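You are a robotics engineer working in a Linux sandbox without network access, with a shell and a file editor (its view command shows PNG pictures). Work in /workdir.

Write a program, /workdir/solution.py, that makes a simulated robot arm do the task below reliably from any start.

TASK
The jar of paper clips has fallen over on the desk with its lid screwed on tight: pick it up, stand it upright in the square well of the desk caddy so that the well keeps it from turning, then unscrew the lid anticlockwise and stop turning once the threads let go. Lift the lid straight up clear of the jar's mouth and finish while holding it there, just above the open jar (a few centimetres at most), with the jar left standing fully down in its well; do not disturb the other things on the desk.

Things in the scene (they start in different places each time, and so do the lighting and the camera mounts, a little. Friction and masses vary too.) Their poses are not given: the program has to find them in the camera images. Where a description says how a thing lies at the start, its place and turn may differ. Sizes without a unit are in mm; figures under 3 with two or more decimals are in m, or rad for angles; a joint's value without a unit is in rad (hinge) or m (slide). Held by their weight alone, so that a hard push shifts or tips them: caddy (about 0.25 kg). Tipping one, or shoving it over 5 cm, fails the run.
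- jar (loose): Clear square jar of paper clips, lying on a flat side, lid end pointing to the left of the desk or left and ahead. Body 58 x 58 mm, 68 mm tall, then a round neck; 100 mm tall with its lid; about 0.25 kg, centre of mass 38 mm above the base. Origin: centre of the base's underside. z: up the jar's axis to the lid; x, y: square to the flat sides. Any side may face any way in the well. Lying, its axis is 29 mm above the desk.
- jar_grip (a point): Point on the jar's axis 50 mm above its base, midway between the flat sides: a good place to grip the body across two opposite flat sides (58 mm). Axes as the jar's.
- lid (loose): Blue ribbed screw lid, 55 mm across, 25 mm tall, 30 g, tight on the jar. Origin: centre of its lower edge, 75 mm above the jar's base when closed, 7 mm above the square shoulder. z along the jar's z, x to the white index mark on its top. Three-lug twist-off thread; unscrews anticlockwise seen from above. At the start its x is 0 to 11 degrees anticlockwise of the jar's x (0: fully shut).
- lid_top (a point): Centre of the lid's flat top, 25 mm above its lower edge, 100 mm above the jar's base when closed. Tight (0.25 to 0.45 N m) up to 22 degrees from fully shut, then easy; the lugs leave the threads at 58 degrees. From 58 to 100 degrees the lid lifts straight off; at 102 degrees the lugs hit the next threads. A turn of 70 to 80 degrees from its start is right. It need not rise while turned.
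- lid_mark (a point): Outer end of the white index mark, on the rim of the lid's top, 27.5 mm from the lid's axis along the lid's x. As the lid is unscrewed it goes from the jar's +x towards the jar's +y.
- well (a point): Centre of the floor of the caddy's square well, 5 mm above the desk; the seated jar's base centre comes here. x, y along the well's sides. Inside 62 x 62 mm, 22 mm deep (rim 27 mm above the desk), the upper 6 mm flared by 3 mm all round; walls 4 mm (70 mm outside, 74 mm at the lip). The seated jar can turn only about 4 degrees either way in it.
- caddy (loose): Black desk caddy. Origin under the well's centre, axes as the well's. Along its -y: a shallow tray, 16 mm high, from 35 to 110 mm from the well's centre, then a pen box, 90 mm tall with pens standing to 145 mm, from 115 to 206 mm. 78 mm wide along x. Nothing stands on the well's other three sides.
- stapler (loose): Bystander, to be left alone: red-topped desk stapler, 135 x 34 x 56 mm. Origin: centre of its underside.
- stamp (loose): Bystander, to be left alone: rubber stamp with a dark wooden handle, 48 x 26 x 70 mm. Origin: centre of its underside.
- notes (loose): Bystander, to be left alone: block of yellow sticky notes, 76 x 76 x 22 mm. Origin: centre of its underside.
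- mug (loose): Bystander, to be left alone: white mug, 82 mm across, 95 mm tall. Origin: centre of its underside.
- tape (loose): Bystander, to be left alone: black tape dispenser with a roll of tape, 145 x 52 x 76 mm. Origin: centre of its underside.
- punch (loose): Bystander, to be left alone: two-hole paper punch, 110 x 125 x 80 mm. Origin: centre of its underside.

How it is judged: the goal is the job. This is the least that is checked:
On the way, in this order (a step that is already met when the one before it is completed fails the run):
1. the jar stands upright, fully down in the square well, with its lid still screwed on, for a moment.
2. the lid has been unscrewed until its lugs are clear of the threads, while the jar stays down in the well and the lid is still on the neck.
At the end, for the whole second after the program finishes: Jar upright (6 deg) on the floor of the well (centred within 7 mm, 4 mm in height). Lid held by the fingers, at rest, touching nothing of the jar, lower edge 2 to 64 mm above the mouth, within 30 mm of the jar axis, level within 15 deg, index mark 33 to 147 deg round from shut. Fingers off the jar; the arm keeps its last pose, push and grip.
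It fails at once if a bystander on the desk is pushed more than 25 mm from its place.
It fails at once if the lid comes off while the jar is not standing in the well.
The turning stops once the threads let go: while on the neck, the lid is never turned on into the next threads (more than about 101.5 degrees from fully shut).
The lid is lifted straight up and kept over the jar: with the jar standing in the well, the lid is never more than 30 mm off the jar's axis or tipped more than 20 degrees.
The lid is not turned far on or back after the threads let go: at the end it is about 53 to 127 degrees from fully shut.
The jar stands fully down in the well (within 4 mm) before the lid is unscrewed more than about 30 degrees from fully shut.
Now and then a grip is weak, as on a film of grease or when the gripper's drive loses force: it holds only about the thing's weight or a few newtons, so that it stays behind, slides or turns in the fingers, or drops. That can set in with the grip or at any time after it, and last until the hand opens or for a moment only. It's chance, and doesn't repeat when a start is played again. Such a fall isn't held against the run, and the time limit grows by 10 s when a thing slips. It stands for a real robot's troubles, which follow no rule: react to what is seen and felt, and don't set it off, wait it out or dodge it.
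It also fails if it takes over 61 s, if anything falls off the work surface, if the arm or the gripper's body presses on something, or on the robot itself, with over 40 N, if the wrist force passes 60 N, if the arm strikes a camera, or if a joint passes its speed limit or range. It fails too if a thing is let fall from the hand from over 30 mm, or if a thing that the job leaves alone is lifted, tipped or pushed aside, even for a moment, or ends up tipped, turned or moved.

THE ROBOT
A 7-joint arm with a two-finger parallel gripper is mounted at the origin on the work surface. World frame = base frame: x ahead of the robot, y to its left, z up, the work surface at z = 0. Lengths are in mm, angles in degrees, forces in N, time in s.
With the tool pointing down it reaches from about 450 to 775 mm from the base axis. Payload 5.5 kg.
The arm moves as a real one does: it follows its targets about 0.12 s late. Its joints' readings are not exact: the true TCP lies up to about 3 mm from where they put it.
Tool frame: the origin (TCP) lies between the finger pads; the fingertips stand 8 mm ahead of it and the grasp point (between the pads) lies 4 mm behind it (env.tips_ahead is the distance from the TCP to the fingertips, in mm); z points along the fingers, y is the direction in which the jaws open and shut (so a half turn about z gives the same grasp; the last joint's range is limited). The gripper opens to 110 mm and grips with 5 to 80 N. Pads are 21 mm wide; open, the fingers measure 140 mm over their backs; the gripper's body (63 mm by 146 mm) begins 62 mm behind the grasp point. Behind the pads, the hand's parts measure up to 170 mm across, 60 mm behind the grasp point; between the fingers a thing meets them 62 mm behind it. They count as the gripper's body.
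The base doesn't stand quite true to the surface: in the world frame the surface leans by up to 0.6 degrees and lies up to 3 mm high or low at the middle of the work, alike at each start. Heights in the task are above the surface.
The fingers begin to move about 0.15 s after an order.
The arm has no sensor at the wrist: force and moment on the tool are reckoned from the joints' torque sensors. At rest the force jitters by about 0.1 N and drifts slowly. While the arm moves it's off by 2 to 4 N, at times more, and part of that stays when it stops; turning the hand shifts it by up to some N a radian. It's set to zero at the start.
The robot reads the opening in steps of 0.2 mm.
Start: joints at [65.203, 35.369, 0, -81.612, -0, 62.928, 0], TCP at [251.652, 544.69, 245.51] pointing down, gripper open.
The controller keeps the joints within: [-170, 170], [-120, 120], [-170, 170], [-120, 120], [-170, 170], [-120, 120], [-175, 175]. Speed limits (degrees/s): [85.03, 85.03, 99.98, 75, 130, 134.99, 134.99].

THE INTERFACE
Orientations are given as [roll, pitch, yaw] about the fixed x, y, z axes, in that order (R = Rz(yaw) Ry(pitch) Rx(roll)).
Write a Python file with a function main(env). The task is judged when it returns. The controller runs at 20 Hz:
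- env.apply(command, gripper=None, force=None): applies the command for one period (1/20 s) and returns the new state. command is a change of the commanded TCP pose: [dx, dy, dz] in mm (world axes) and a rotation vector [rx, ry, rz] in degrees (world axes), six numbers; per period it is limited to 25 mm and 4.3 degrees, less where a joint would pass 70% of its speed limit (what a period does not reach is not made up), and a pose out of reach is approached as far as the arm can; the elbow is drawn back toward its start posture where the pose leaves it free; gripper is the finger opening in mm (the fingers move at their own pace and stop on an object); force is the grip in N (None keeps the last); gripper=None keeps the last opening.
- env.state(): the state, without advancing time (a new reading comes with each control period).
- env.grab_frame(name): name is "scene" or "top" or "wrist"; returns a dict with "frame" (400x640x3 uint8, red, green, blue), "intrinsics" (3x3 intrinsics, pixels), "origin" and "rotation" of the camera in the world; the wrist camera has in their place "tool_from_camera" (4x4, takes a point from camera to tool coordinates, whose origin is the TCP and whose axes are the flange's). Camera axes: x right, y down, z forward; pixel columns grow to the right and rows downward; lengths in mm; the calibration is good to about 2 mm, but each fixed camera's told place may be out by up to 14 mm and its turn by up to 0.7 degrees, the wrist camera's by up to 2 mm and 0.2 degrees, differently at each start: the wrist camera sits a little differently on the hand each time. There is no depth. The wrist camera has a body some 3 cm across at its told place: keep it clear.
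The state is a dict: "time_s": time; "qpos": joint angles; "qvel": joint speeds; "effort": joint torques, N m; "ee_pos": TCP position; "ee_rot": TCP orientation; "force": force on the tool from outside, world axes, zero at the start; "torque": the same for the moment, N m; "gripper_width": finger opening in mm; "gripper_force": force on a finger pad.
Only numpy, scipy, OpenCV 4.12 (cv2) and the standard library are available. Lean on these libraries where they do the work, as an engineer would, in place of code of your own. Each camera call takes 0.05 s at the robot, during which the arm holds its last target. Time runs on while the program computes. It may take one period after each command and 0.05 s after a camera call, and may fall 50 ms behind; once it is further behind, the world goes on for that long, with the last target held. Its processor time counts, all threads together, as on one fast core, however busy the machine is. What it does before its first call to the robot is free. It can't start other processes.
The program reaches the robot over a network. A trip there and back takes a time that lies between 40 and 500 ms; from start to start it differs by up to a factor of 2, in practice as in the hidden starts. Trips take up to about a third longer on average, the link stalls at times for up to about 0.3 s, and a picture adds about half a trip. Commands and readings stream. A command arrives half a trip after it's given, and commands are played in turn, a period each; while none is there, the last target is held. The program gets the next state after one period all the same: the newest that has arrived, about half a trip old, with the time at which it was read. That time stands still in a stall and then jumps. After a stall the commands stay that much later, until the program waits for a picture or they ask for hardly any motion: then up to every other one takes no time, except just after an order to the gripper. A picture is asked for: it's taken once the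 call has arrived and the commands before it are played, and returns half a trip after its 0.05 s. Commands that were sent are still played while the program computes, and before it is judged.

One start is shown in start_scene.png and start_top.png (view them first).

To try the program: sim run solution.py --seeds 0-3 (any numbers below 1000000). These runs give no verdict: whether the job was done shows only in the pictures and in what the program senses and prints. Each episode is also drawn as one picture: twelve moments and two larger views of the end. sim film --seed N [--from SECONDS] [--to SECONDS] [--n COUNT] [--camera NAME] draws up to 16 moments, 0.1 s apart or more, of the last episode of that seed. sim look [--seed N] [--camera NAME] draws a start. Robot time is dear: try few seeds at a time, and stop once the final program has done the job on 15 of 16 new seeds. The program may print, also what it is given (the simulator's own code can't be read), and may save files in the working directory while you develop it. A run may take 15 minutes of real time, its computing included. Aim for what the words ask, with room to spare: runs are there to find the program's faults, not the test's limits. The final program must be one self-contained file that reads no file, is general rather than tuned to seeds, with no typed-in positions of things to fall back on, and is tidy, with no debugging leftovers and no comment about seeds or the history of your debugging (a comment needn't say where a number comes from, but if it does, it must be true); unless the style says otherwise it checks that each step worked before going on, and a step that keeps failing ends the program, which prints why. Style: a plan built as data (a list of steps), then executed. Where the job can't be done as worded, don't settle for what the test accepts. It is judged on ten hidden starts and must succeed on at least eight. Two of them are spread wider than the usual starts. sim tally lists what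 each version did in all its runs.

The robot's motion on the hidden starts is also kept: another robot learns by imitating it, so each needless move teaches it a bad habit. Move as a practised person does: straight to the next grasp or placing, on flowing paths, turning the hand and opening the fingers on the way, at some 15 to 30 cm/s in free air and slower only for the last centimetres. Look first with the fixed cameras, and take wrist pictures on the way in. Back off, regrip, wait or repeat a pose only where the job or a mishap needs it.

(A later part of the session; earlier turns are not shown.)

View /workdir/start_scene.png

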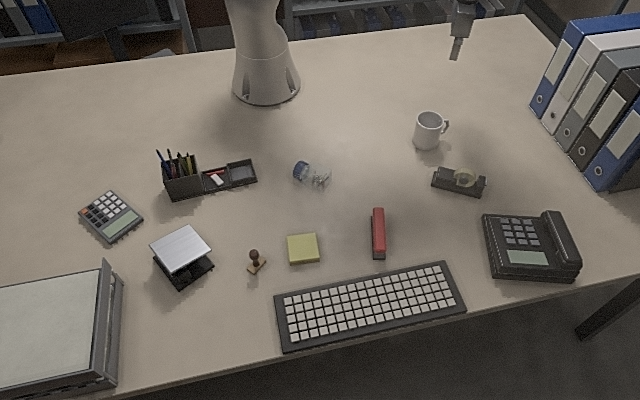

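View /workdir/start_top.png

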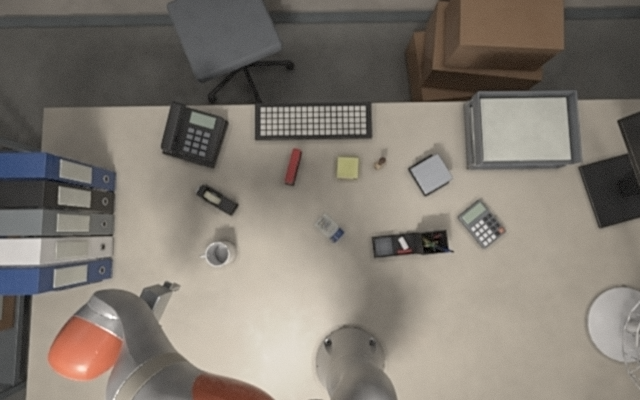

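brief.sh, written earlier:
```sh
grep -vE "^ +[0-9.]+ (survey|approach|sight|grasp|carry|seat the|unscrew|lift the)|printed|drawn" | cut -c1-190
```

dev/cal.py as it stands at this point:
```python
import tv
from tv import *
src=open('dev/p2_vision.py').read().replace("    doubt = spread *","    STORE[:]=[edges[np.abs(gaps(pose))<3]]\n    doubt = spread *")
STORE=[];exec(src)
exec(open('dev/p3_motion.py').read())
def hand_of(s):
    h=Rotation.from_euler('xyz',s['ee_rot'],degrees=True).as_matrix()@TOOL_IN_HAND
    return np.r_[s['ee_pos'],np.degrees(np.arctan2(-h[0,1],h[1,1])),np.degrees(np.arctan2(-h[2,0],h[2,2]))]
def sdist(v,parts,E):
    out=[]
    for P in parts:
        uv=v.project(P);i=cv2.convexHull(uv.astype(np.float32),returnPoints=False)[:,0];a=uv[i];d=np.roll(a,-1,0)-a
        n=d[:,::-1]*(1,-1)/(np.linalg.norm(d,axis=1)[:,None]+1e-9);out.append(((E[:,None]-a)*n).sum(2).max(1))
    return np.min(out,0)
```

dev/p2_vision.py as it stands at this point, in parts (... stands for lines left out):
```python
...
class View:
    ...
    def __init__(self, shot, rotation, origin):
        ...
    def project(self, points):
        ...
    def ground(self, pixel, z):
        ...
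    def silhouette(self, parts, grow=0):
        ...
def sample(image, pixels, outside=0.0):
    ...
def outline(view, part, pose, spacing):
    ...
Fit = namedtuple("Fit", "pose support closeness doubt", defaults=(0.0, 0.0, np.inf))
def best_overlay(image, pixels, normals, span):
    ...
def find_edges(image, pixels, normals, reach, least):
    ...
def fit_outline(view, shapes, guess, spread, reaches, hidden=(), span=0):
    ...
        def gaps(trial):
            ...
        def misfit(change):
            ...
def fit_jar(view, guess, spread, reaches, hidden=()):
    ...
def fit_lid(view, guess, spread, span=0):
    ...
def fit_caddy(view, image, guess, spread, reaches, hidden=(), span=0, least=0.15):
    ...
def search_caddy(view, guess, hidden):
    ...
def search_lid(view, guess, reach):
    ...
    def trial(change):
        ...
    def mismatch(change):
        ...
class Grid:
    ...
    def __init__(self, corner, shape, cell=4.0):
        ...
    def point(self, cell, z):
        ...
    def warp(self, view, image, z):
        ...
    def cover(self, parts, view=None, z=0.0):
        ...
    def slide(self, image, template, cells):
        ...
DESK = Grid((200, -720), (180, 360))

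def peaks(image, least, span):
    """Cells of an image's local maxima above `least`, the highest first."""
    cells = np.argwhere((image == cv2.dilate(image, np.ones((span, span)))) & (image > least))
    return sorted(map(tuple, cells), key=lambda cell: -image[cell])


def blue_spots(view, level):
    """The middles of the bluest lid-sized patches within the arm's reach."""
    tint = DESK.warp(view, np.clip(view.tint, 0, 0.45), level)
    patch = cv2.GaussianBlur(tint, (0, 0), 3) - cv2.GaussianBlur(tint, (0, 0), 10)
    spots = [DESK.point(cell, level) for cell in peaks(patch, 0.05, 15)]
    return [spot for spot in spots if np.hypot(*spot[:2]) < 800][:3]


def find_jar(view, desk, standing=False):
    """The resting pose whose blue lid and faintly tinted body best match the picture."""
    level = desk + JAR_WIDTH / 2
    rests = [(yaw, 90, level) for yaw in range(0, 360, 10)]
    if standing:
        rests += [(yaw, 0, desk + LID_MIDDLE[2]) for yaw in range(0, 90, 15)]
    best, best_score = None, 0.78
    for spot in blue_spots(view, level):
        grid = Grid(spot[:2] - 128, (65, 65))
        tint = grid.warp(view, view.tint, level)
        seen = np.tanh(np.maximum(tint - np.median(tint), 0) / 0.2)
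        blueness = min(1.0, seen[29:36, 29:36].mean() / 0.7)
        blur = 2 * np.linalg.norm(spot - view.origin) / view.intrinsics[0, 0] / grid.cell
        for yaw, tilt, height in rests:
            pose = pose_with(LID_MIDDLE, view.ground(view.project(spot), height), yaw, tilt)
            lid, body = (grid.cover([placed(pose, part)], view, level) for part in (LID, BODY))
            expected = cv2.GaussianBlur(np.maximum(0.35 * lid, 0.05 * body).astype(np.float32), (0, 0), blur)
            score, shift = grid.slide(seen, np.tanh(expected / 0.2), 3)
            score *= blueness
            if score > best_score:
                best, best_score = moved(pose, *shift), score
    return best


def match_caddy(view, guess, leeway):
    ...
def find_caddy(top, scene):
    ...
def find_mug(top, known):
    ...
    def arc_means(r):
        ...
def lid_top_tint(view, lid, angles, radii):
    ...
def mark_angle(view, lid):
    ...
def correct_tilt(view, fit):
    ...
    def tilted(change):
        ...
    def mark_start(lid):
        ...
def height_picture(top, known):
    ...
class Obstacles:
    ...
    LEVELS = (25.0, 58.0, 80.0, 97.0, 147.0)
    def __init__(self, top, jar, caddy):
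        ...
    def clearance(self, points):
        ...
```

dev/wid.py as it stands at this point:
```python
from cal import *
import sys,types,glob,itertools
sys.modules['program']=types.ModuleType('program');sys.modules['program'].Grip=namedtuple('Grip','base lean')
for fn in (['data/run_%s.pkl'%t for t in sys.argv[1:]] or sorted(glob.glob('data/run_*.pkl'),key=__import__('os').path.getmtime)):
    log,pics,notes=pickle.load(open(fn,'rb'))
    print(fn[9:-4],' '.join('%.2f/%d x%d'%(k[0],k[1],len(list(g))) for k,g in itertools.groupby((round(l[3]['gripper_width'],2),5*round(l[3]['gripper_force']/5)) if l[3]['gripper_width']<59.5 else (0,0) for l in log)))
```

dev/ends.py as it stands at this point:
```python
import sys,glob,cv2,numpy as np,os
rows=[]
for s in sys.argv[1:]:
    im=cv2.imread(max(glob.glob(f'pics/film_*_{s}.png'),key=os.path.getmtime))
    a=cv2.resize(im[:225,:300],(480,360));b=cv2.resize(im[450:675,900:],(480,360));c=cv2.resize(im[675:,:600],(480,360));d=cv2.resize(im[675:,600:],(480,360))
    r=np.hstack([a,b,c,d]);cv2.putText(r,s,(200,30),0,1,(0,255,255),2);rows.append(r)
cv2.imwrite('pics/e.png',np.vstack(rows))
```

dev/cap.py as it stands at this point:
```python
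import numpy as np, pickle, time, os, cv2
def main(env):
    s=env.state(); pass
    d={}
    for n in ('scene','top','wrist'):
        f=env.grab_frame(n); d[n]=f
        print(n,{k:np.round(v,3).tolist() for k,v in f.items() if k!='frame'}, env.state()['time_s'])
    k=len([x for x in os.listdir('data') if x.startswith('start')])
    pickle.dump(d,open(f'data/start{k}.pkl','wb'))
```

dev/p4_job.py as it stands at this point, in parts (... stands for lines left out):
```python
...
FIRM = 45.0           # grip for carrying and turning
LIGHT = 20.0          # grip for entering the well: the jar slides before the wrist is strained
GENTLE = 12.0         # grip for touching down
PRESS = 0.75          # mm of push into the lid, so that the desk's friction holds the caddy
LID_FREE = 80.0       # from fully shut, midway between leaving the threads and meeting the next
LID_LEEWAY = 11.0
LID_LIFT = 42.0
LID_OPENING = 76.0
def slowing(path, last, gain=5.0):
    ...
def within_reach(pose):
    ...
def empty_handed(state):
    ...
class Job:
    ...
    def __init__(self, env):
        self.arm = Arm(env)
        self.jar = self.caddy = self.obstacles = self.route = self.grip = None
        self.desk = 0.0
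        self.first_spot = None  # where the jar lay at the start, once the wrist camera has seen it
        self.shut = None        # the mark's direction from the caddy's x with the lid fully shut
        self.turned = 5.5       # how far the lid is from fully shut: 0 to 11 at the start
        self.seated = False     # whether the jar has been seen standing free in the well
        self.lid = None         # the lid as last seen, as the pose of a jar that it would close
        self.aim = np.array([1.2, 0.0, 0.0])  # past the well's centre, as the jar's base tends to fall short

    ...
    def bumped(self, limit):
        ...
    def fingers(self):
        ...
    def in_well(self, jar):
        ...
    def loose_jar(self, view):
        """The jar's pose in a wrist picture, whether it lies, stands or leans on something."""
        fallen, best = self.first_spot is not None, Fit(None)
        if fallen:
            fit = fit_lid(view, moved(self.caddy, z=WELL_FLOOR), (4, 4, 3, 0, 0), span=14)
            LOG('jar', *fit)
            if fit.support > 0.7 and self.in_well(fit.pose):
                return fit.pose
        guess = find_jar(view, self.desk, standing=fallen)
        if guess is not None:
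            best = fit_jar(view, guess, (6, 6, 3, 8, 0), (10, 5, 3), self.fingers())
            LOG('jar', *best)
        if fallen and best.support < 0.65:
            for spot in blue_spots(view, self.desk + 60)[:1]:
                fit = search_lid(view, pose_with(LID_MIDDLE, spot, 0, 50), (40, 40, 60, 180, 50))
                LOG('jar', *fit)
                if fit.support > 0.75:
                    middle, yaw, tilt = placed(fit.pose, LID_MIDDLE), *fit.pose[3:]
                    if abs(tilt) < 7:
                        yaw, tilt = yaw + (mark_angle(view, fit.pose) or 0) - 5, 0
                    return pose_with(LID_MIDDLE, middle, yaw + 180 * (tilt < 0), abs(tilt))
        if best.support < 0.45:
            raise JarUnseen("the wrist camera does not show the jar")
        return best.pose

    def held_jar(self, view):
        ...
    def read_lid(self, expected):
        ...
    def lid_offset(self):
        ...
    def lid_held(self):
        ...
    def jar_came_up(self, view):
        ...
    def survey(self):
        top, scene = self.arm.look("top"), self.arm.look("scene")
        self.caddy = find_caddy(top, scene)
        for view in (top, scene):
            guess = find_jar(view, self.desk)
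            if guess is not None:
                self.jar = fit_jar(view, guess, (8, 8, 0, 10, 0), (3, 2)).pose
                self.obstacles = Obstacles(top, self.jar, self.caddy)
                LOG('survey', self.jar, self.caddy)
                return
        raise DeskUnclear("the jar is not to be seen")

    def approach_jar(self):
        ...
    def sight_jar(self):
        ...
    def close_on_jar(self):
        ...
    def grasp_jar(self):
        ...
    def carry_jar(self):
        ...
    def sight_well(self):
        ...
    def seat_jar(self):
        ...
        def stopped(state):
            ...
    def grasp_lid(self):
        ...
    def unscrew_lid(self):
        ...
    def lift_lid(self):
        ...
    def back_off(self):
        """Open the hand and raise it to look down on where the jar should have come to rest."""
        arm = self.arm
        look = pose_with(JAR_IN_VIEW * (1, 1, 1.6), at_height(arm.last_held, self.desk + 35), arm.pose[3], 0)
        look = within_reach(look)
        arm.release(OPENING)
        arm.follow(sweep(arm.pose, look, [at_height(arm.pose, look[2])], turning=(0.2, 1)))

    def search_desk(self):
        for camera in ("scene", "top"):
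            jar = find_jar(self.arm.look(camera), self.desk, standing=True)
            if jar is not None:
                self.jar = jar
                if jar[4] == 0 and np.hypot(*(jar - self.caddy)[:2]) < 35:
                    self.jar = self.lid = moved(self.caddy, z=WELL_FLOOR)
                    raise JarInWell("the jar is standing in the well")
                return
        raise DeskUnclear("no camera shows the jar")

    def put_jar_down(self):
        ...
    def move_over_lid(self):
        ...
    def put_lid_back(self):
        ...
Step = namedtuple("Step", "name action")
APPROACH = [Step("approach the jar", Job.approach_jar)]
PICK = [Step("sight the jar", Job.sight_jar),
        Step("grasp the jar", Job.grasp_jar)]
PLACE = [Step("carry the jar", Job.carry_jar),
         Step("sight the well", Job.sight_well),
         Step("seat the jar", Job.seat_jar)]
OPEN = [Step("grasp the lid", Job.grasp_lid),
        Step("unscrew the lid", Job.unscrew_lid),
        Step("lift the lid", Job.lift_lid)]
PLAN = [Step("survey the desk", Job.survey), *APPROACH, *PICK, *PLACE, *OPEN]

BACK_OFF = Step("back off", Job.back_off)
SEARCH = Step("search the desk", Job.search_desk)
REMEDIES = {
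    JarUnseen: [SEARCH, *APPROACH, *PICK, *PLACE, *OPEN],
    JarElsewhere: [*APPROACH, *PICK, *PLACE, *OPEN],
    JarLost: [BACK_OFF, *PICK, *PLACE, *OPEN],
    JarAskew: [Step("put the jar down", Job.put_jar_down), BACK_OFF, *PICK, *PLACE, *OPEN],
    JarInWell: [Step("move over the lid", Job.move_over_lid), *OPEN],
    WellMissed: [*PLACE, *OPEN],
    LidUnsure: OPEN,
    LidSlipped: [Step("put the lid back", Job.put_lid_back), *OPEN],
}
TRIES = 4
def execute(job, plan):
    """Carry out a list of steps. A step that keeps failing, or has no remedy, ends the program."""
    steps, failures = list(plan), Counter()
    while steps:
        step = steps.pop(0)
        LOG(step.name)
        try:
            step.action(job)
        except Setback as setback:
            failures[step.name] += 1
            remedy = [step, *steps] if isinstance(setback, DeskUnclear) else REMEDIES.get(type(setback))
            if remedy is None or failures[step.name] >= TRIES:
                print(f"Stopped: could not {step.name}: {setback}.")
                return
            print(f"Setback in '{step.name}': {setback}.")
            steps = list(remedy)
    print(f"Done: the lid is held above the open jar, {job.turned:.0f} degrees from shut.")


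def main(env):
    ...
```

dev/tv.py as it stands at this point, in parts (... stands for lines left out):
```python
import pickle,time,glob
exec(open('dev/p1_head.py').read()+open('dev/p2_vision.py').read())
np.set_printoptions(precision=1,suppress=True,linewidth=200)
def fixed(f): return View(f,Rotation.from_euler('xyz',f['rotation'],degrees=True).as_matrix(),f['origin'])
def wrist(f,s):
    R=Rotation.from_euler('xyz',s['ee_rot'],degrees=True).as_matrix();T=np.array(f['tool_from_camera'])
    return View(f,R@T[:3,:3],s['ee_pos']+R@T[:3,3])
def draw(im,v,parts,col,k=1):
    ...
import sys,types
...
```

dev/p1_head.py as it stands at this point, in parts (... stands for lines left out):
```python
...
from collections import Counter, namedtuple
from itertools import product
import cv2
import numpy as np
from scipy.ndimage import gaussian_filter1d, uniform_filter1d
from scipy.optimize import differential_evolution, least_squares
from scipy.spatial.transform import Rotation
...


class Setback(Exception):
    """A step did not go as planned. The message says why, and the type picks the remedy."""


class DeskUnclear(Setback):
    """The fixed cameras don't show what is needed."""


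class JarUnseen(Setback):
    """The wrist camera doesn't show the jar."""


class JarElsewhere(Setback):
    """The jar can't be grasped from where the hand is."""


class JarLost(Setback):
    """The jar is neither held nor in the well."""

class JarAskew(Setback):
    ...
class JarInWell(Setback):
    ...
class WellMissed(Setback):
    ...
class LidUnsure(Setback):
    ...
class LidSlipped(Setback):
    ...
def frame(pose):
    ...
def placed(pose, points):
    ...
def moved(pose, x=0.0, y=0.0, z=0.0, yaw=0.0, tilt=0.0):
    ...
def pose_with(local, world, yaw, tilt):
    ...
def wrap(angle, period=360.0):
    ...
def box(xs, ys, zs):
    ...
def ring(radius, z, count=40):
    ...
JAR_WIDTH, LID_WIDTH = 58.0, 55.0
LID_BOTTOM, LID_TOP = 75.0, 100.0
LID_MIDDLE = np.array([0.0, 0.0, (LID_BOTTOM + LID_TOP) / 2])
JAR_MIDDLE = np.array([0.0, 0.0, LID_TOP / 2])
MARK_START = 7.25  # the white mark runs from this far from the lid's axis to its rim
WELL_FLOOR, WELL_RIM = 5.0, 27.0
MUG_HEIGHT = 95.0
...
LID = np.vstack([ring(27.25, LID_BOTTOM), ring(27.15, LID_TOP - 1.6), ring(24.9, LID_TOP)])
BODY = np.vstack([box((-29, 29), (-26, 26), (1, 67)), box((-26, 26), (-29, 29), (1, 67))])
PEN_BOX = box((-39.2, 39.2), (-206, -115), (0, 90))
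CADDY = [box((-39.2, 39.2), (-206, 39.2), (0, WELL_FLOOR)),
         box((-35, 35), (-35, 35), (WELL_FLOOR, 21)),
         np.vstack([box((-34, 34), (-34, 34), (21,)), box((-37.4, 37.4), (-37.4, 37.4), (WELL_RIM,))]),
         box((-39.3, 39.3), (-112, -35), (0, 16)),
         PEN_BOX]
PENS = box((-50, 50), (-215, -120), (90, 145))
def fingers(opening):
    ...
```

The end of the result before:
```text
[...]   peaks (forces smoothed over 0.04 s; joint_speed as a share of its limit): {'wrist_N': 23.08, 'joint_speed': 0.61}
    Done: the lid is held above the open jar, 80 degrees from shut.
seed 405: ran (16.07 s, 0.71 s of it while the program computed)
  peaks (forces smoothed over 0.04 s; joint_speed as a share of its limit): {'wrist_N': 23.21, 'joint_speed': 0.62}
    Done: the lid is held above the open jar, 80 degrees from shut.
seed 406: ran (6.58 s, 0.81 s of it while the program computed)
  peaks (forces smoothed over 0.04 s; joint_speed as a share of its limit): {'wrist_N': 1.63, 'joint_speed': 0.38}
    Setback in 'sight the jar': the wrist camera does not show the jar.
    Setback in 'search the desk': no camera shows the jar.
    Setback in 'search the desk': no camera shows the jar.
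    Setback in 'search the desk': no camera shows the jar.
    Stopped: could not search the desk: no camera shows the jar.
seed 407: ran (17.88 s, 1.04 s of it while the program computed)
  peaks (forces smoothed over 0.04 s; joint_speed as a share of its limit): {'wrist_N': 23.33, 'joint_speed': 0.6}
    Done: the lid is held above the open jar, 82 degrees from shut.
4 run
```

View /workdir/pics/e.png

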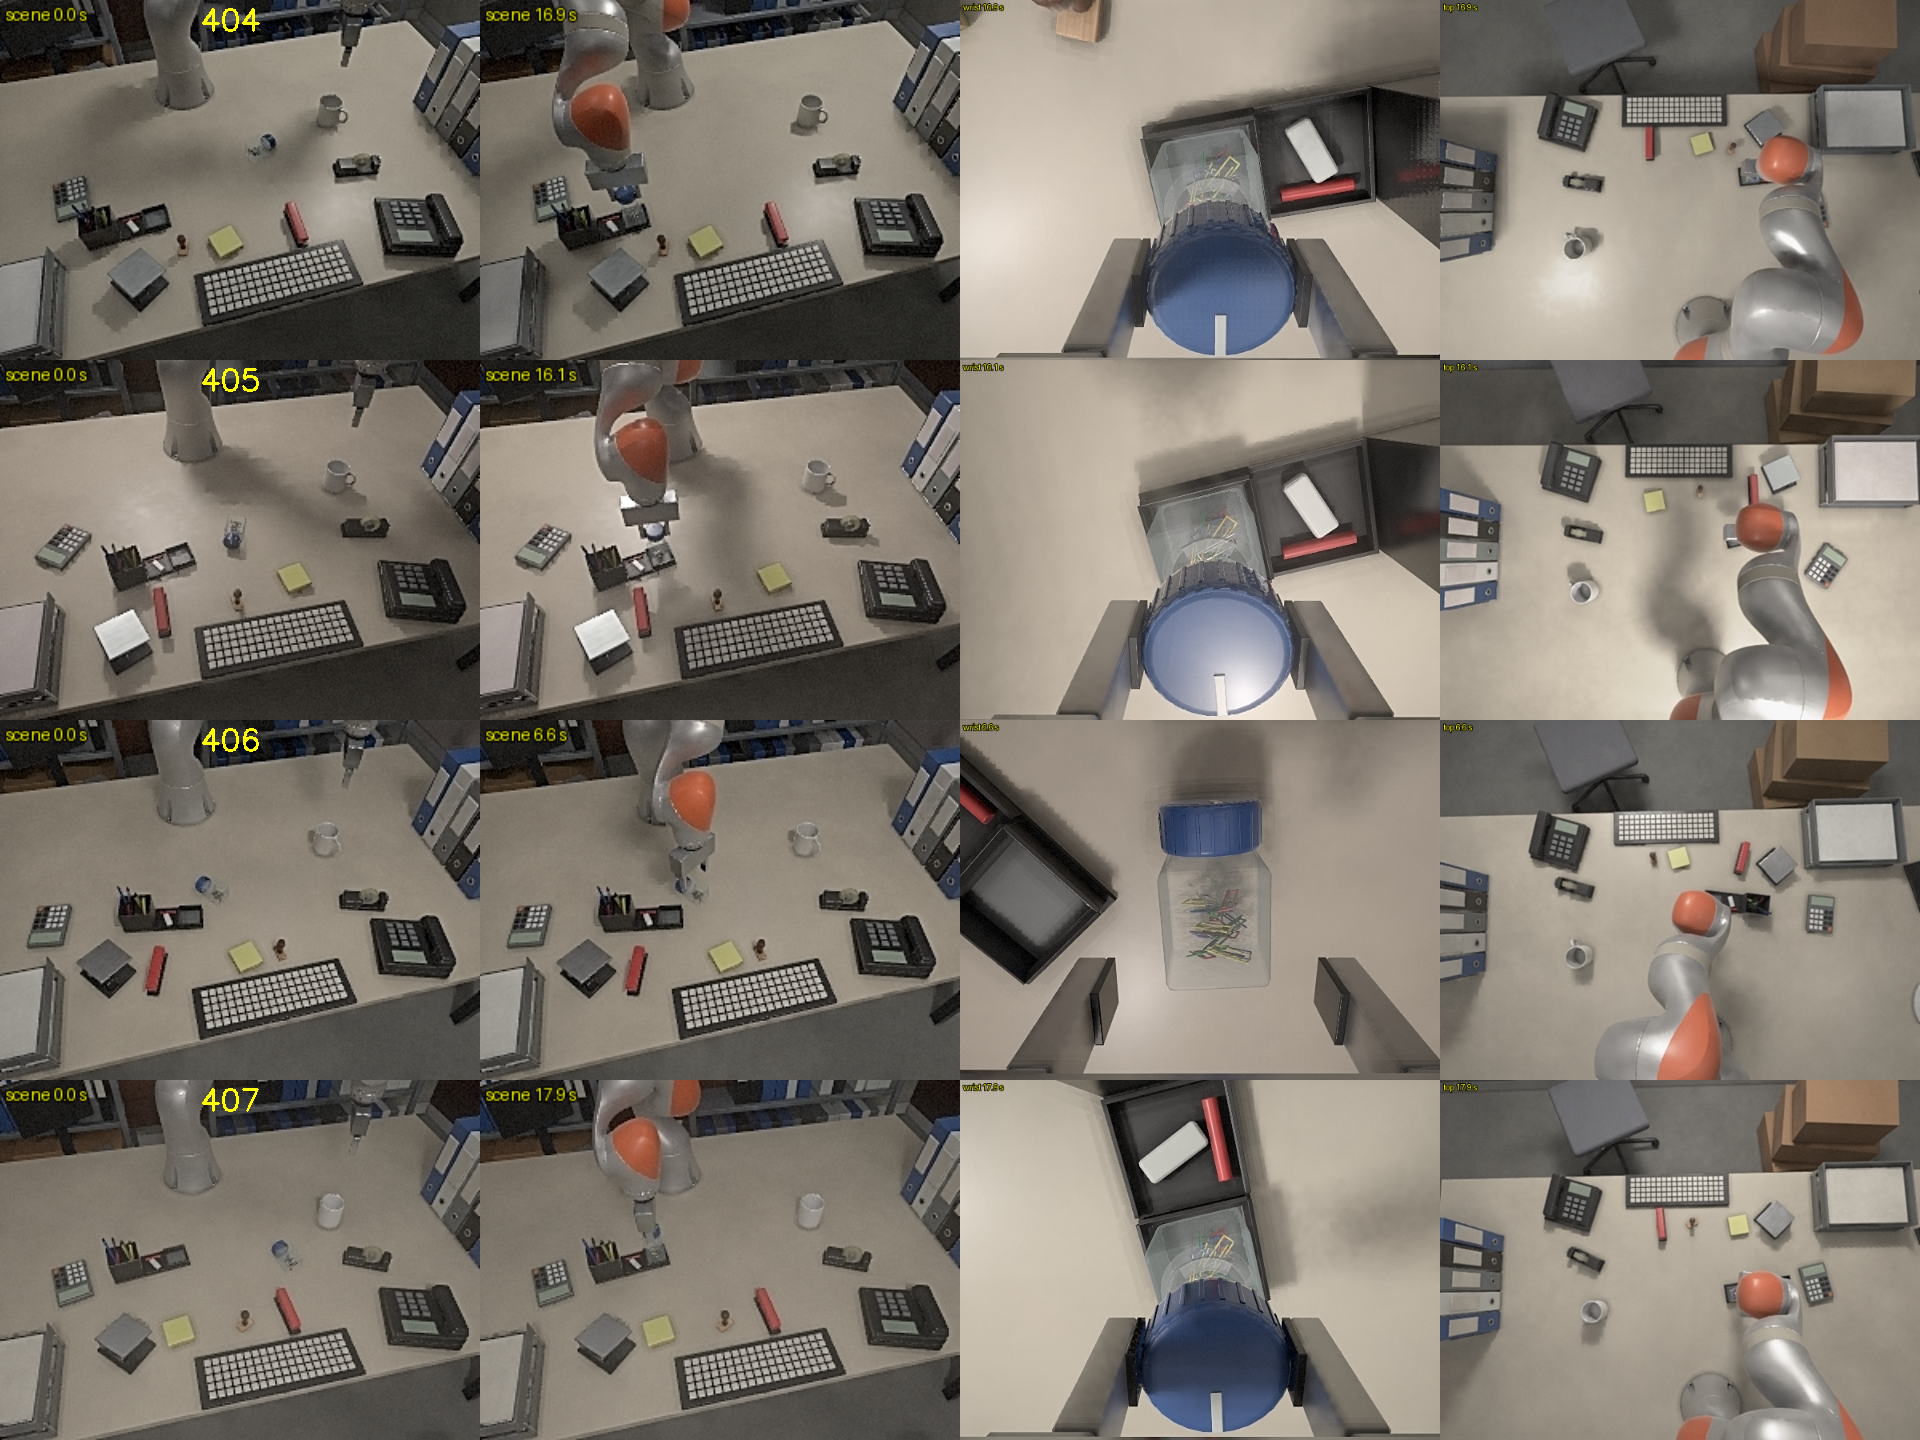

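```bash
cd /workdir; sim run dev/trial.py --seeds 406 | sh dev/brief.sh
```

```text
seed 406: ran (6.55 s, 0.74 s of it while the program computed)
  peaks (forces smoothed over 0.04 s; joint_speed as a share of its limit): {'wrist_N': 2.97, 'joint_speed': 0.38}
     0.21 route [  55.  -143.1   67.9  -96.4  210. ] {'cost': 17.9, 'T': 8.5, 'room': 9.7, 'gap': 7.0, 'n': 216.0, 'm': 18.0}
    Setback in 'sight the jar': the wrist camera does not show the jar.
     3.92 search the desk
    Setback in 'search the desk': no camera shows the jar.
     4.33 search the desk
    Setback in 'search the desk': no camera shows the jar.
     4.62 search the desk
    Setback in 'search the desk': no camera shows the jar.
     4.92 search the desk
    Stopped: could not search the desk: no camera shows the jar.
    TAG 2458
1 run
```

```bash
cd /workdir; cat > dev/fj.py <<'E'
import cal
from cal import *
import sys,types,glob
sys.modules['program']=types.ModuleType('program');sys.modules['program'].Grip=namedtuple('Grip','base lean')
s=open('dev/p2_vision.py').read().replace("best, best_score = None, 0.78","best, best_score = None, 0").replace("    return best\n\n\ndef match_caddy","    return best, best_score\n\n\ndef match_caddy")
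exec(s);ims=[]
for fn in sorted(glob.glob('data/run_*.pkl')):
    log,pics,notes=pickle.load(open(fn,'rb'))
    if '4ed0' in fn: continue
    top,sc,v=fixed(pics[0][1]),fixed(pics[1][1]),wrist(*pics[2][1:3]);sv=[a for _,n,a in notes if a[0]=='survey'][0][1]
    r=[find_jar(x,0) for x in (top,sc,v)];h=hand_of(pics[2][2]);fg=[placed(h,f) for f in fingers(82)]
    f=fit_jar(v,r[2][0],(6,6,3,8,0),(10,5,3),fg)
    print('%-6s'%fn[9:-4],'scores %.2f %.2f %.2f'%tuple(x[1] for x in r),'wrist fit',f.pose-sv,'%.2f'%f.support)
    if '2458' in fn:
        for x,rr,p in zip((top,sc,v),r,pics):
            im=p[1]['frame'][...,::-1].copy();draw(im,x,[placed(rr[0],q) for q in (LID,BODY)],(0,255,0));ims.append(np.vstack([im,cv2.cvtColor(np.uint8(np.clip(x.tint*600+100,0,255)),cv2.COLOR_GRAY2BGR)]))
cv2.imwrite('pics/e.png',np.hstack(ims))
E
python3 dev/fj.py
```

View /workdir/pics/e.png

```text
11be   scores 0.98 0.98 0.93 wrist fit [15.1  2.1 -0.6  3.1  0. ] 0.85
1568f  scores 0.96 0.97 0.89 wrist fit [-11.8 -11.9   1.3   2.1   0. ] 0.78
1759f  scores 0.97 0.95 0.92 wrist fit [16.4 -7.8  0.5 -0.9  0. ] 0.89
1d63   scores 0.97 0.91 0.89 wrist fit [10.   3.2  3.6  7.   0. ] 0.85
2458   scores 0.83 0.90 0.77 wrist fit [ 5.6  9.7 -4.7  2.5  0. ] 0.83
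2a81   scores 0.98 0.98 0.92 wrist fit [ 1.1 -3.1  0.8 -0.2  0. ] 0.87
2b19   scores 0.98 0.95 0.88 wrist fit [0.5 6.3 0.4 5.3 0. ] 0.72
348e   scores 0.97 0.96 0.94 wrist fit [-3.2  6.3  0.7 -7.3  0. ] 0.94
3ee4   scores 0.98 0.96 0.93 wrist fit [-9.6  4.8  0.9 -0.5  0. ] 0.92
403c   scores 0.95 0.95 0.90 wrist fit [-14.4  -1.9   0.9   5.   -0. ] 0.88
5354   scores 0.98 0.94 0.93 wrist fit [-7.9 -6.8  1.9 -1.9  0. ] 0.95
548a   scores 0.98 0.94 0.93 wrist fit [ 9.4 -3.7 -0.4 -0.5 -0. ] 0.91
56b2   scores 0.94 0.97 0.92 wrist fit [ 4.4 -4.2  1.5  9.5  0. ] 0.95
6440f  scores 0.98 0.96 0.94 wrist fit [18.  -2.9 -0.1 -0.9 -0. ] 0.94
7336f  scores 0.99 0.96 0.90 wrist fit [ 1.9  0.5 -1.7  2.2  0. ] 0.85
741d   scores 0.98 0.98 0.87 wrist fit [-16.5 -10.2  -0.6   7.    0. ] 0.75
77bbf  scores 0.95 0.91 0.90 wrist fit [ -1.  -12.9   1.6  -7.   -0. ] 0.79
815d   scores 0.93 0.93 0.94 wrist fit [  8.7 -26.1   2.6  -2.8   0. ] 0.85
8cd6   scores 0.97 0.96 0.92 wrist fit [  0.1 -11.2   1.4  -0.8   0. ] 0.81
8cd6f  scores 0.97 0.96 0.92 wrist fit [ -0.6 -12.2   2.6  -1.2   0. ] 0.86
9a69f  scores 0.99 0.96 0.94 wrist fit [ 8.6  6.7  4.5 -3.2  0. ] 0.87
dc38f  scores 0.98 0.94 0.93 wrist fit [  4.9 -18.9   0.9   3.4   0. ] 0.90
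```

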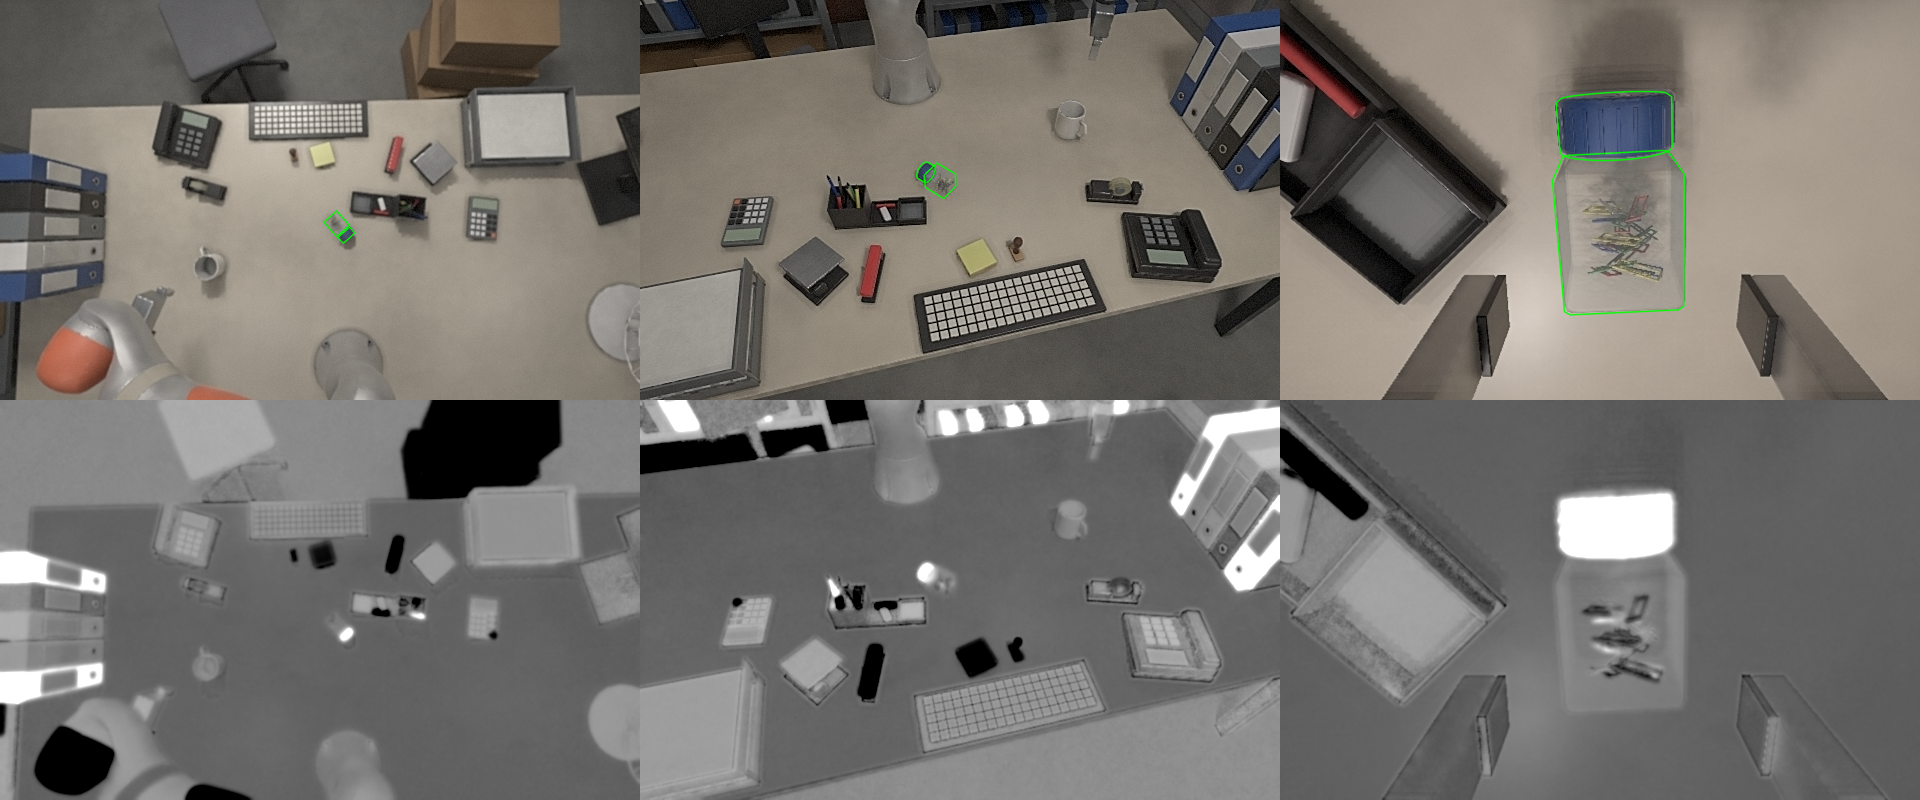

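```bash
cd /workdir; python3 - <<'E'
def rep(a,b):
    global s
    assert a in s,a
    s=s.replace(a,b)
s=open('dev/p2_vision.py').read()
a=s.index("def find_jar");b=s.index("def match_caddy")
s=s[:a]+'''def match_jar(view, spot, rests):
    """The resting pose whose blue lid, at a spot, and faintly tinted body best match the picture.

    Returns it with the match just around it, where other things don't count.
    """
    def squashed(tint):
        """Grey things can look bluer than the body; this keeps them from weighing more."""
        return 0.2 * np.tanh(np.maximum(tint, 0) / 0.05) + 0.8 * np.tanh(np.maximum(tint - 0.13, 0) / 0.12)

    def expected(pose):
        lid, body = (grid.cover([placed(pose, part)], view, spot[2]) for part in (LID, BODY))
        return squashed(cv2.GaussianBlur(np.maximum(0.35 * lid, 0.05 * body).astype(np.float32), (0, 0), blur))

    grid = Grid(spot[:2] - 128, (65, 65))
    blur = 2 * np.linalg.norm(spot - view.origin) / view.intrinsics[0, 0] / grid.cell
    tint = grid.warp(view, view.tint, spot[2])
    seen = squashed(tint - np.median(tint))
    poses = [pose_with(LID_MIDDLE, view.ground(view.project(spot), z), yaw, tilt) for yaw, tilt, z in rests]
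    _, shift, pose = max(((*grid.slide(seen, expected(pose), 3), pose) for pose in poses), key=lambda m: m[0])
    pose = moved(pose, *shift)
    template = expected(pose)
    near = cv2.dilate(np.uint8(template > 0.1), np.ones((9, 9))) > 0
    blueness = min(1.0, seen[29:36, 29:36].mean() / 0.7)
    return blueness * np.corrcoef(seen[near], template[near])[0, 1], pose


def find_jar(view, desk, standing=False):
    """The jar's pose as it rests on the desk, or None if it isn't to be seen."""
    level = desk + JAR_WIDTH / 2
    rests = [(yaw, 90, level) for yaw in range(0, 360, 10)]
    if standing:
        rests += [(yaw, 0, desk + LID_MIDDLE[2]) for yaw in range(0, 90, 15)]
    matches = [match_jar(view, spot, rests) for spot in blue_spots(view, level)]
    score, pose = max(matches, key=lambda match: match[0], default=(0, None))
    return pose if score > 0.75 else None


'''+s[b:]
open('dev/p2_vision.py','w').write(s)
E
cat > dev/fj.py <<'E'
import cal
from cal import *
import sys,types,glob
sys.modules['program']=types.ModuleType('program');sys.modules['program'].Grip=namedtuple('Grip','base lean')
def ev(x,ref,standing=False):
    rests=[(y,90,29) for y in range(0,360,10)]+([(y,0,87.5) for y in range(0,90,15)] if standing else [])
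    m=sorted((match_jar(x,s,rests) for s in blue_spots(x,29)),key=lambda m:-m[0])
    if not m: return 'none'
    return '%-16s d=%3.0f yaw%4.0f t%2.0f |'%(' '.join('%.2f'%a[0] for a in m),np.hypot(*(placed(m[0][1],LID_MIDDLE)-placed(ref,LID_MIDDLE))[:2]),wrap(m[0][1][3]-ref[3]),m[0][1][4])
for fn in sorted(glob.glob('data/run_*.pkl')):
    log,pics,notes=pickle.load(open(fn,'rb'))
    if '4ed0' in fn: continue
    top,sc,v=fixed(pics[0][1]),fixed(pics[1][1]),wrist(*pics[2][1:3]);sv=[a for _,n,a in notes if a[0]=='survey'][0][1]
    t=time.time();r=[ev(x,sv,True) for x in (top,sc,v)]
    h=hand_of(pics[2][2]);fg=[placed(h,f) for f in fingers(82)];f=fit_jar(v,find_jar(v,0),(6,6,3,8,0),(10,5,3),fg)
    print('%-6s'%fn[9:-4],*r,f.pose-sv,'%.2f'%f.support)
    if fn[9:-4] in('2458','7336f','6440f','dc38f'):
        for i,p in enumerate(pics[3:9]):
            if i in(0,1,2,5): print('      ',i+3,p[0],ev(wrist(*p[1:3]) if p[0]=='wrist' else fixed(p[1]),sv,True))
for k in range(12):
    d=pickle.load(open(f'data/start{k}.pkl','rb'));top,sc=fixed(d['top']),fixed(d['scene']);j=find_jar(top,0);print(k,j,ev(top,j),ev(sc,j))
E
python3 dev/fj.py
```

```text
11be   0.97 0.21 0.18   d=  5 yaw  -1 t90 | 0.98 0.71 0.22   d=  6 yaw  -1 t90 | 0.90             d= 13 yaw  -1 t90 | [15.1  2.1 -0.6  3.1  0. ] 0.85
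1568f  0.92 0.23 0.16   d=  5 yaw  -9 t90 | 0.97 0.68 0.20   d= 17 yaw  11 t90 | 0.85             d= 15 yaw  11 t90 | [-11.8 -11.9   1.3   2.1   0. ] 0.78
1759f  0.93 0.27 0.21   d=  3 yaw  -6 t90 | 0.87 0.75 0.20   d= 15 yaw  -6 t90 | 0.93 0.17 -0.01  d= 20 yaw   4 t90 | [16.4 -7.9  0.5 -0.9  0. ] 0.90
1d63   0.90 0.23        d=  8 yaw  14 t90 | 0.85 0.59 0.16   d= 11 yaw  14 t90 | 0.88             d=  6 yaw  14 t90 | [10.1  3.2  3.7  6.9  0. ] 0.88
2458   0.98 0.74 0.15   d=  3 yaw   3 t90 | 0.97 0.79 0.11   d=  9 yaw  13 t90 | 0.90 0.04        d=  9 yaw   3 t90 | [ 5.6  9.7 -4.7  2.5  0. ] 0.83
       3 scene 0.78 0.66 0.11   d=255 yaw  63 t90 |
       4 top 0.76             d=267 yaw -37 t90 |
       5 scene 0.79 0.65 0.13   d=255 yaw  63 t90 |
       8 top 0.77             d=267 yaw -37 t90 |
2a81   0.97 0.78 0.17   d=  1 yaw   2 t90 | 0.98 0.59 0.15   d= 12 yaw  -8 t90 | 0.91             d=  1 yaw   2 t90 | [ 1.1 -3.1  0.8 -0.3  0. ] 0.86
2b19   0.96 0.22        d=  8 yaw  10 t90 | 0.91 0.20        d= 10 yaw  10 t90 | 0.84             d=  8 yaw  -0 t90 | [0.5 6.3 0.4 5.3 0. ] 0.72
348e   0.95 0.48 0.17   d=  4 yaw   4 t90 | 0.89 0.61 0.21   d= 15 yaw -26 t90 | 0.92             d= 15 yaw -16 t90 | [-3.1  6.3  0.7 -7.3  0. ] 0.94
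3ee4   0.97 0.13        d=  3 yaw   3 t90 | 0.91 0.55        d=  9 yaw  13 t90 | 0.90             d=  9 yaw   3 t90 | [-9.6  4.8  0.9 -0.5  0. ] 0.92
403c   0.97 0.46 0.23   d=  7 yaw  19 t90 | 0.96 0.59 0.16   d= 20 yaw  -1 t90 | 0.91             d= 10 yaw  -1 t90 | [-14.4  -1.9   0.9   5.   -0. ] 0.88
5354   0.97 0.48 0.22   d=  2 yaw   4 t90 | 0.82 0.37        d= 41 yaw   4 t90 | 0.92 0.12        d=  7 yaw   4 t90 | [-7.9 -6.7  2.  -1.8 -0. ] 0.97
548a   0.96 0.28 0.21   d=  1 yaw  -1 t90 | 0.90 0.19 0.14   d= 17 yaw -21 t90 | 0.91             d= 14 yaw  -1 t90 | [ 9.4 -3.7 -0.4 -0.5 -0. ] 0.91
56b2   0.96 0.77 0.18   d=  5 yaw   2 t90 | 0.97 0.73 0.19   d= 25 yaw  12 t90 | 0.93             d=  9 yaw  12 t90 | [ 4.4 -4.2  1.5  9.5  0. ] 0.95
6440f  0.98 0.23 0.18   d=  3 yaw  -4 t90 | 0.90 0.47 0.12   d= 12 yaw   6 t90 | 0.94             d= 20 yaw  -4 t90 | [18.  -2.9 -0.1 -0.9 -0. ] 0.94
       3 wrist 0.84             d= 90 yaw -94 t90 |
       4 wrist 0.91             d= 87 yaw -84 t90 |
       5 wrist 0.46 0.45 -0.07  d=392 yaw -94 t 0 |
       8 wrist 0.67 0.23 0.10   d=485 yaw-109 t 0 |
7336f  0.97 0.16 0.14   d=  3 yaw   2 t90 | 0.92 0.26 0.26   d= 17 yaw  -8 t90 | 0.88 0.11        d=  5 yaw   2 t90 | [ 1.9  0.5 -1.7  2.2  0. ] 0.85
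       3 wrist 0.20             d=179 yaw -28 t90 |
       4 scene 0.87 0.32 0.25   d= 17 yaw  -8 t90 |
       5 wrist 0.88 0.13        d=  5 yaw   2 t90 |
       8 wrist 0.90 0.12        d= 23 yaw -48 t90 |
741d   0.96 0.54 0.22   d=  5 yaw  -6 t90 | 0.98 0.65 0.17   d= 22 yaw  -6 t90 | 0.85             d= 12 yaw  -6 t90 | [-14.4  -9.4   1.6   6.   -0. ] 0.72
77bbf  0.94 0.18        d=  2 yaw  -6 t90 | 0.92 0.70 0.21   d=  5 yaw  14 t90 | 0.89             d=  4 yaw -16 t90 | [ -1.  -13.1   1.5  -7.1  -0. ] 0.81
815d   0.95 0.43 0.19   d=  4 yaw  -7 t90 | 0.81 0.77 0.22   d= 23 yaw  33 t90 | 0.93             d= 25 yaw  -7 t90 | [  8.7 -26.1   2.6  -2.8   0. ] 0.85
8cd6   0.94 0.22        d=  0 yaw  -5 t90 | 0.89 0.18 0.12   d= 18 yaw  15 t90 | 0.90             d=  8 yaw  -5 t90 | [  0.1 -11.2   1.4  -0.8   0. ] 0.81
8cd6f  0.94 0.22        d=  0 yaw  -5 t90 | 0.89 0.18 0.12   d= 18 yaw  15 t90 | 0.91             d=  8 yaw  -5 t90 | [ -0.6 -12.2   2.6  -1.2   0. ] 0.86
9a69f  0.97 0.32 0.17   d=  1 yaw  -0 t90 | 0.91 0.73 0.20   d= 24 yaw  20 t90 | 0.93             d= 18 yaw -10 t90 | [ 8.7  6.7  4.4 -3.2 -0. ] 0.88
dc38f  0.96 0.23 0.18   d=  3 yaw  -1 t90 | 0.95 0.66 0.22   d= 12 yaw  19 t90 | 0.92             d= 18 yaw  -1 t90 | [  4.9 -18.9   0.9   3.4   0. ] 0.90
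       3 wrist 0.90             d=224 yaw -91 t90 |
       4 wrist 0.94             d=223 yaw -91 t90 |
       5 wrist 0.43 0.42 -0.03  d=431 yaw  29 t 0 |
       8 wrist 0.58 0.46 0.45   d=541 yaw  14 t 0 |
0 [514.2 228.8  29.  170.   90. ] 0.97 0.48 0.17   d=  0 yaw   0 t90 | 0.83 0.38 0.20   d= 41 yaw   0 t90 |
1 [454.2 328.8  29.  170.   90. ] 0.95 0.43 0.19   d=  0 yaw   0 t90 | 0.82 0.77 0.22   d= 22 yaw  40 t90 |
2 [411.8 183.   29.  310.   90. ] 0.97 0.29 0.18   d=  0 yaw   0 t90 | 0.98 0.77 0.23   d=  9 yaw   0 t90 |
3 [529.9  29.8  29.  110.   90. ] 0.96 0.28 0.17   d=  0 yaw   0 t90 | 0.90 0.20 0.14   d= 16 yaw -20 t90 |
4 [499.8 131.   29.  310.   90. ] 0.97 0.47 0.12   d=  0 yaw   0 t90 | 0.96 0.59 0.16   d= 23 yaw -20 t90 |
5 [440.2 184.2  29.   60.   90. ] 0.90 0.18        d=  0 yaw   0 t90 | 0.85 0.57 0.16   d=  4 yaw   0 t90 |
6 [426.1 374.2  29.  290.   90. ] 0.97 0.78 0.17   d=  0 yaw   0 t90 | 0.98 0.63 0.15   d= 11 yaw -10 t90 |
7 [462.1 141.8  29.   70.   90. ] 0.96 0.18        d=  0 yaw   0 t90 | 0.91 0.21        d= 16 yaw   0 t90 |
8 [493.8 312.8  29.   10.   90. ] 0.96 0.77 0.18   d=  0 yaw   0 t90 | 0.97 0.73 0.25   d= 20 yaw  10 t90 |
9 [559.8 159.   29.  310.   90. ] 0.96 0.55 0.17   d=  0 yaw   0 t90 | 0.98 0.65 0.17   d= 24 yaw   0 t90 |
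10 [583.8  95.   29.  310.   90. ] 0.97 0.16 0.14   d=  0 yaw   0 t90 | 0.92 0.27 0.26   d= 16 yaw -10 t90 |
11 [651.8 220.3  29.  150.   90. ] 0.98 0.21 0.18   d=  0 yaw   0 t90 | 0.90 0.48 0.12   d=  9 yaw  10 t90 |
```

```bash
cd /workdir; python3 - <<'E'
def rep(a,b):
    global s
    assert a in s,a
    s=s.replace(a,b)
s=open('dev/p2_vision.py').read()
rep('''def blue_spots(view, level):
    """The middles of the bluest lid-sized patches within the arm's reach."""
    tint = DESK.warp(view, np.clip(view.tint, 0, 0.45), level)
''','''def blue_spots(view, level, caddy):
    """The middles of the bluest lid-sized patches within the arm's reach, the caddy's pens aside."""
    pens = view.silhouette([placed(caddy, PENS)], grow=6)
    tint = DESK.warp(view, np.clip(view.tint, 0, 0.45) * (pens == 0), level)
''')
rep("def find_jar(view, desk, standing=False):","def find_jar(view, desk, caddy, standing=False):")
rep("blue_spots(view, level)]","blue_spots(view, level, caddy)]")
rep("return pose if score > 0.75 else None","return pose if score > 0.7 else None")
open('dev/p2_vision.py','w').write(s)
s=open('dev/p4_job.py').read()
rep("find_jar(view, self.desk, standing=fallen)","find_jar(view, self.desk, self.caddy, standing=fallen)")
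rep("blue_spots(view, self.desk + 60)","blue_spots(view, self.desk + 60, self.caddy)")
rep("find_jar(view, self.desk)","find_jar(view, self.desk, self.caddy)")
rep("find_jar(self.arm.look(camera), self.desk, standing=True)","find_jar(self.arm.look(camera), self.desk, self.caddy, standing=True)")
rep('''        for camera in ("scene", "top"):
            jar = find''','''        for camera in ("top", "scene"):
            jar = find''')
rep('''    def search_desk(self):''','''    def clear_view(self):
        """Take the arm out of the fixed cameras' way, to where it started."""
        arm = self.arm
        arm.follow(sweep(arm.pose, self.home, [at_height(arm.pose, self.home[2])], turning=(0.15, 1)))
        arm.settle()

    def search_desk(self):''')
rep("""        self.desk = 0.0
""","""        self.home, self.desk = self.arm.pose, 0.0
""")
rep("""SEARCH = Step("search the desk", Job.search_desk)
REMEDIES = {
""","""SEARCH = Step("search the desk", Job.search_desk)
REMEDIES = {
    DeskUnclear: PLAN,
    JarHidden: [Step("clear the view", Job.clear_view), SEARCH, *APPROACH, *PICK, *PLACE, *OPEN],
""")
rep('raise DeskUnclear("no camera shows the jar")','raise JarHidden("no camera shows the jar")')
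rep("remedy = [step, *steps] if isinstance(setback, DeskUnclear) else REMEDIES.get(type(setback))","remedy = REMEDIES.get(type(setback))")
open('dev/p4_job.py','w').write(s)
s=open('dev/p1_head.py').read()
rep('''class JarElsewhere(Setback):''','''class JarHidden(Setback):
    """The fixed cameras don't show the jar either; the arm may be in their way."""


class JarElsewhere(Setback):''')
rep("The fixed cameras don't show what is needed.","At the start, the fixed cameras don't show the jar and the caddy.")
open('dev/p1_head.py','w').write(s)
E
cat > dev/fj.py <<'E'
import cal
from cal import *
import sys,types,glob
sys.modules['program']=types.ModuleType('program');sys.modules['program'].Grip=namedtuple('Grip','base lean')
def ev(x,c):
    rests=[(y,90,29) for y in range(0,360,10)]
    return '%-15s|'%' '.join('%.2f'%a for a in sorted((match_jar(x,s,rests)[0] for s in blue_spots(x,29,c)),reverse=True))
for fn in sorted(glob.glob('data/run_*.pkl')):
    log,pics,notes=pickle.load(open(fn,'rb'))
    if '4ed0' in fn: continue
    top,sc,v=fixed(pics[0][1]),fixed(pics[1][1]),wrist(*pics[2][1:3]);sv=[a for _,n,a in notes if a[0]=='survey'][0];c=sv[2];sv=sv[1]
    h=hand_of(pics[2][2]);fg=[placed(h,f) for f in fingers(82)];f=fit_jar(v,find_jar(v,0,c),(6,6,3,8,0),(10,5,3),fg)
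    t=time.time();a,b=(fit_jar(x,find_jar(x,0,c),(8,8,0,10,0),(3,2)).pose for x in (top,sc));t=time.time()-t
    old=[q for _,n,q in notes if q[0]=='jar']
    print('%-6s'%fn[9:-4],*(ev(x,c) for x in (top,sc,v)),'yaw err old %4.0f new %4.0f scene %4.0f'%tuple(wrap(q[3]-f.pose[3]) for q in (sv,a,b)),'wrist vs old',(f.pose-old[0][1])[:4] if old else '','%.2f %.0fms'%(f.support,t*500))
    if '2458' in fn: print([ev(fixed(p[1]),c) for p in pics[3:5]])
E
python3 dev/fj.py
```

```text
11be   0.97 0.17 0.13 | 0.98 0.22 0.03 | 0.90           | yaw err old   -3 new   -7 scene   -4 wrist vs old [0. 0. 0. 0.] 0.85 63ms
1568f  0.92 0.18 0.16 | 0.97 0.20      | 0.85           | yaw err old   -2 new   -6 scene    8 wrist vs old [0. 0. 0. 0.] 0.78 59ms
1759f  0.93 0.21 0.19 | 0.87 0.20      | 0.93 0.17 -0.01| yaw err old    1 new    1 scene   -0 wrist vs old [-0. -0. -0. -0.] 0.90 53ms
1d63   0.90 0.18      | 0.85 0.16 0.13 | 0.88           | yaw err old   -7 new   -5 scene   12 wrist vs old [ 0.2  0.3  0.6 -0. ] 0.88 58ms
2458   0.98 0.15      | 0.97 0.12 0.11 | 0.90 0.04      | yaw err old   -3 new   -3 scene    4 wrist vs old  0.83 56ms
['0.66 0.26 0.11 |', '               |']
2a81   0.97 0.17      | 0.98 0.16 0.15 | 0.91           | yaw err old    0 new    0 scene   -0 wrist vs old [ 0.1 -0.2  0.3 -0. ] 0.86 58ms
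2b19   0.96 0.18      | 0.91 0.20      | 0.84           | yaw err old   -5 new   -5 scene    1 wrist vs old [ 0.1 -0.2 -0.2  0.2] 0.72 48ms
348e   0.95 0.17 0.11 | 0.89 0.21 0.21 | 0.92           | yaw err old    7 new    7 scene   -3 wrist vs old [ 0.1 -0.  -0.1  0. ] 0.94 62ms
3ee4   0.97 0.13      | 0.91           | 0.90           | yaw err old    0 new    0 scene    1 wrist vs old [0. 0. 0. 0.] 0.92 39ms
403c   0.97 0.16 0.12 | 0.96 0.16      | 0.91           | yaw err old   -5 new    2 scene   -5 wrist vs old [ 0.3 -0.4  0.7 -0.1] 0.88 53ms
5354   0.97 0.22 0.17 | 0.82           | 0.92 0.12      | yaw err old    2 new    2 scene   -3 wrist vs old [-0.1  0.   0.2 -0.1] 0.97 47ms
548a   0.96 0.17 0.11 | 0.90 0.19 0.14 | 0.91           | yaw err old    1 new    1 scene  -23 wrist vs old [-0.1  0.2  0.2  0.1] 0.91 67ms
56b2   0.96 0.18      | 0.97 0.19 0.09 | 0.93           | yaw err old   -9 new   -9 scene    2 wrist vs old [0.4 0.  0.8 0.1] 0.95 54ms
6440f  0.98 0.18      | 0.90 0.12 0.11 | 0.94           | yaw err old    1 new    1 scene    6 wrist vs old [0. 0. 0. 0.] 0.94 58ms
7336f  0.97 0.16 0.14 | 0.92 0.26 0.26 | 0.88 0.11      | yaw err old   -2 new   -2 scene   -3 wrist vs old [0. 0. 0. 0.] 0.85 66ms
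741d   0.96 0.17 0.11 | 0.98 0.22 0.17 | 0.85           | yaw err old   -6 new   -8 scene   -5 wrist vs old [ 2.   0.9  2.2 -1.1] 0.72 63ms
77bbf  0.94 0.18      | 0.92 0.21 0.12 | 0.89           | yaw err old    7 new   -3 scene   11 wrist vs old [ 0.  -0.2 -0.1 -0.1] 0.81 56ms
815d   0.95 0.19 0.16 | 0.81 0.22 0.22 | 0.93           | yaw err old    3 new    2 scene   34 wrist vs old [-0.3 -0.1  0.2 -0.3] 0.85 66ms
8cd6   0.94 0.18      | 0.89 0.18 0.12 | 0.90           | yaw err old    1 new    1 scene    9 wrist vs old [0. 0. 0. 0.] 0.81 55ms
8cd6f  0.94 0.18      | 0.89 0.18 0.12 | 0.91           | yaw err old    1 new    1 scene    9 wrist vs old [0. 0. 0. 0.] 0.86 55ms
9a69f  0.97 0.17      | 0.91 0.20 0.12 | 0.93           | yaw err old    3 new    3 scene   34 wrist vs old [ 0.  -0.  -0.1  0. ] 0.88 55ms
dc38f  0.96 0.18 0.08 | 0.95 0.22 0.13 | 0.92           | yaw err old   -3 new   -3 scene    9 wrist vs old [0. 0. 0. 0.] 0.90 60ms
```

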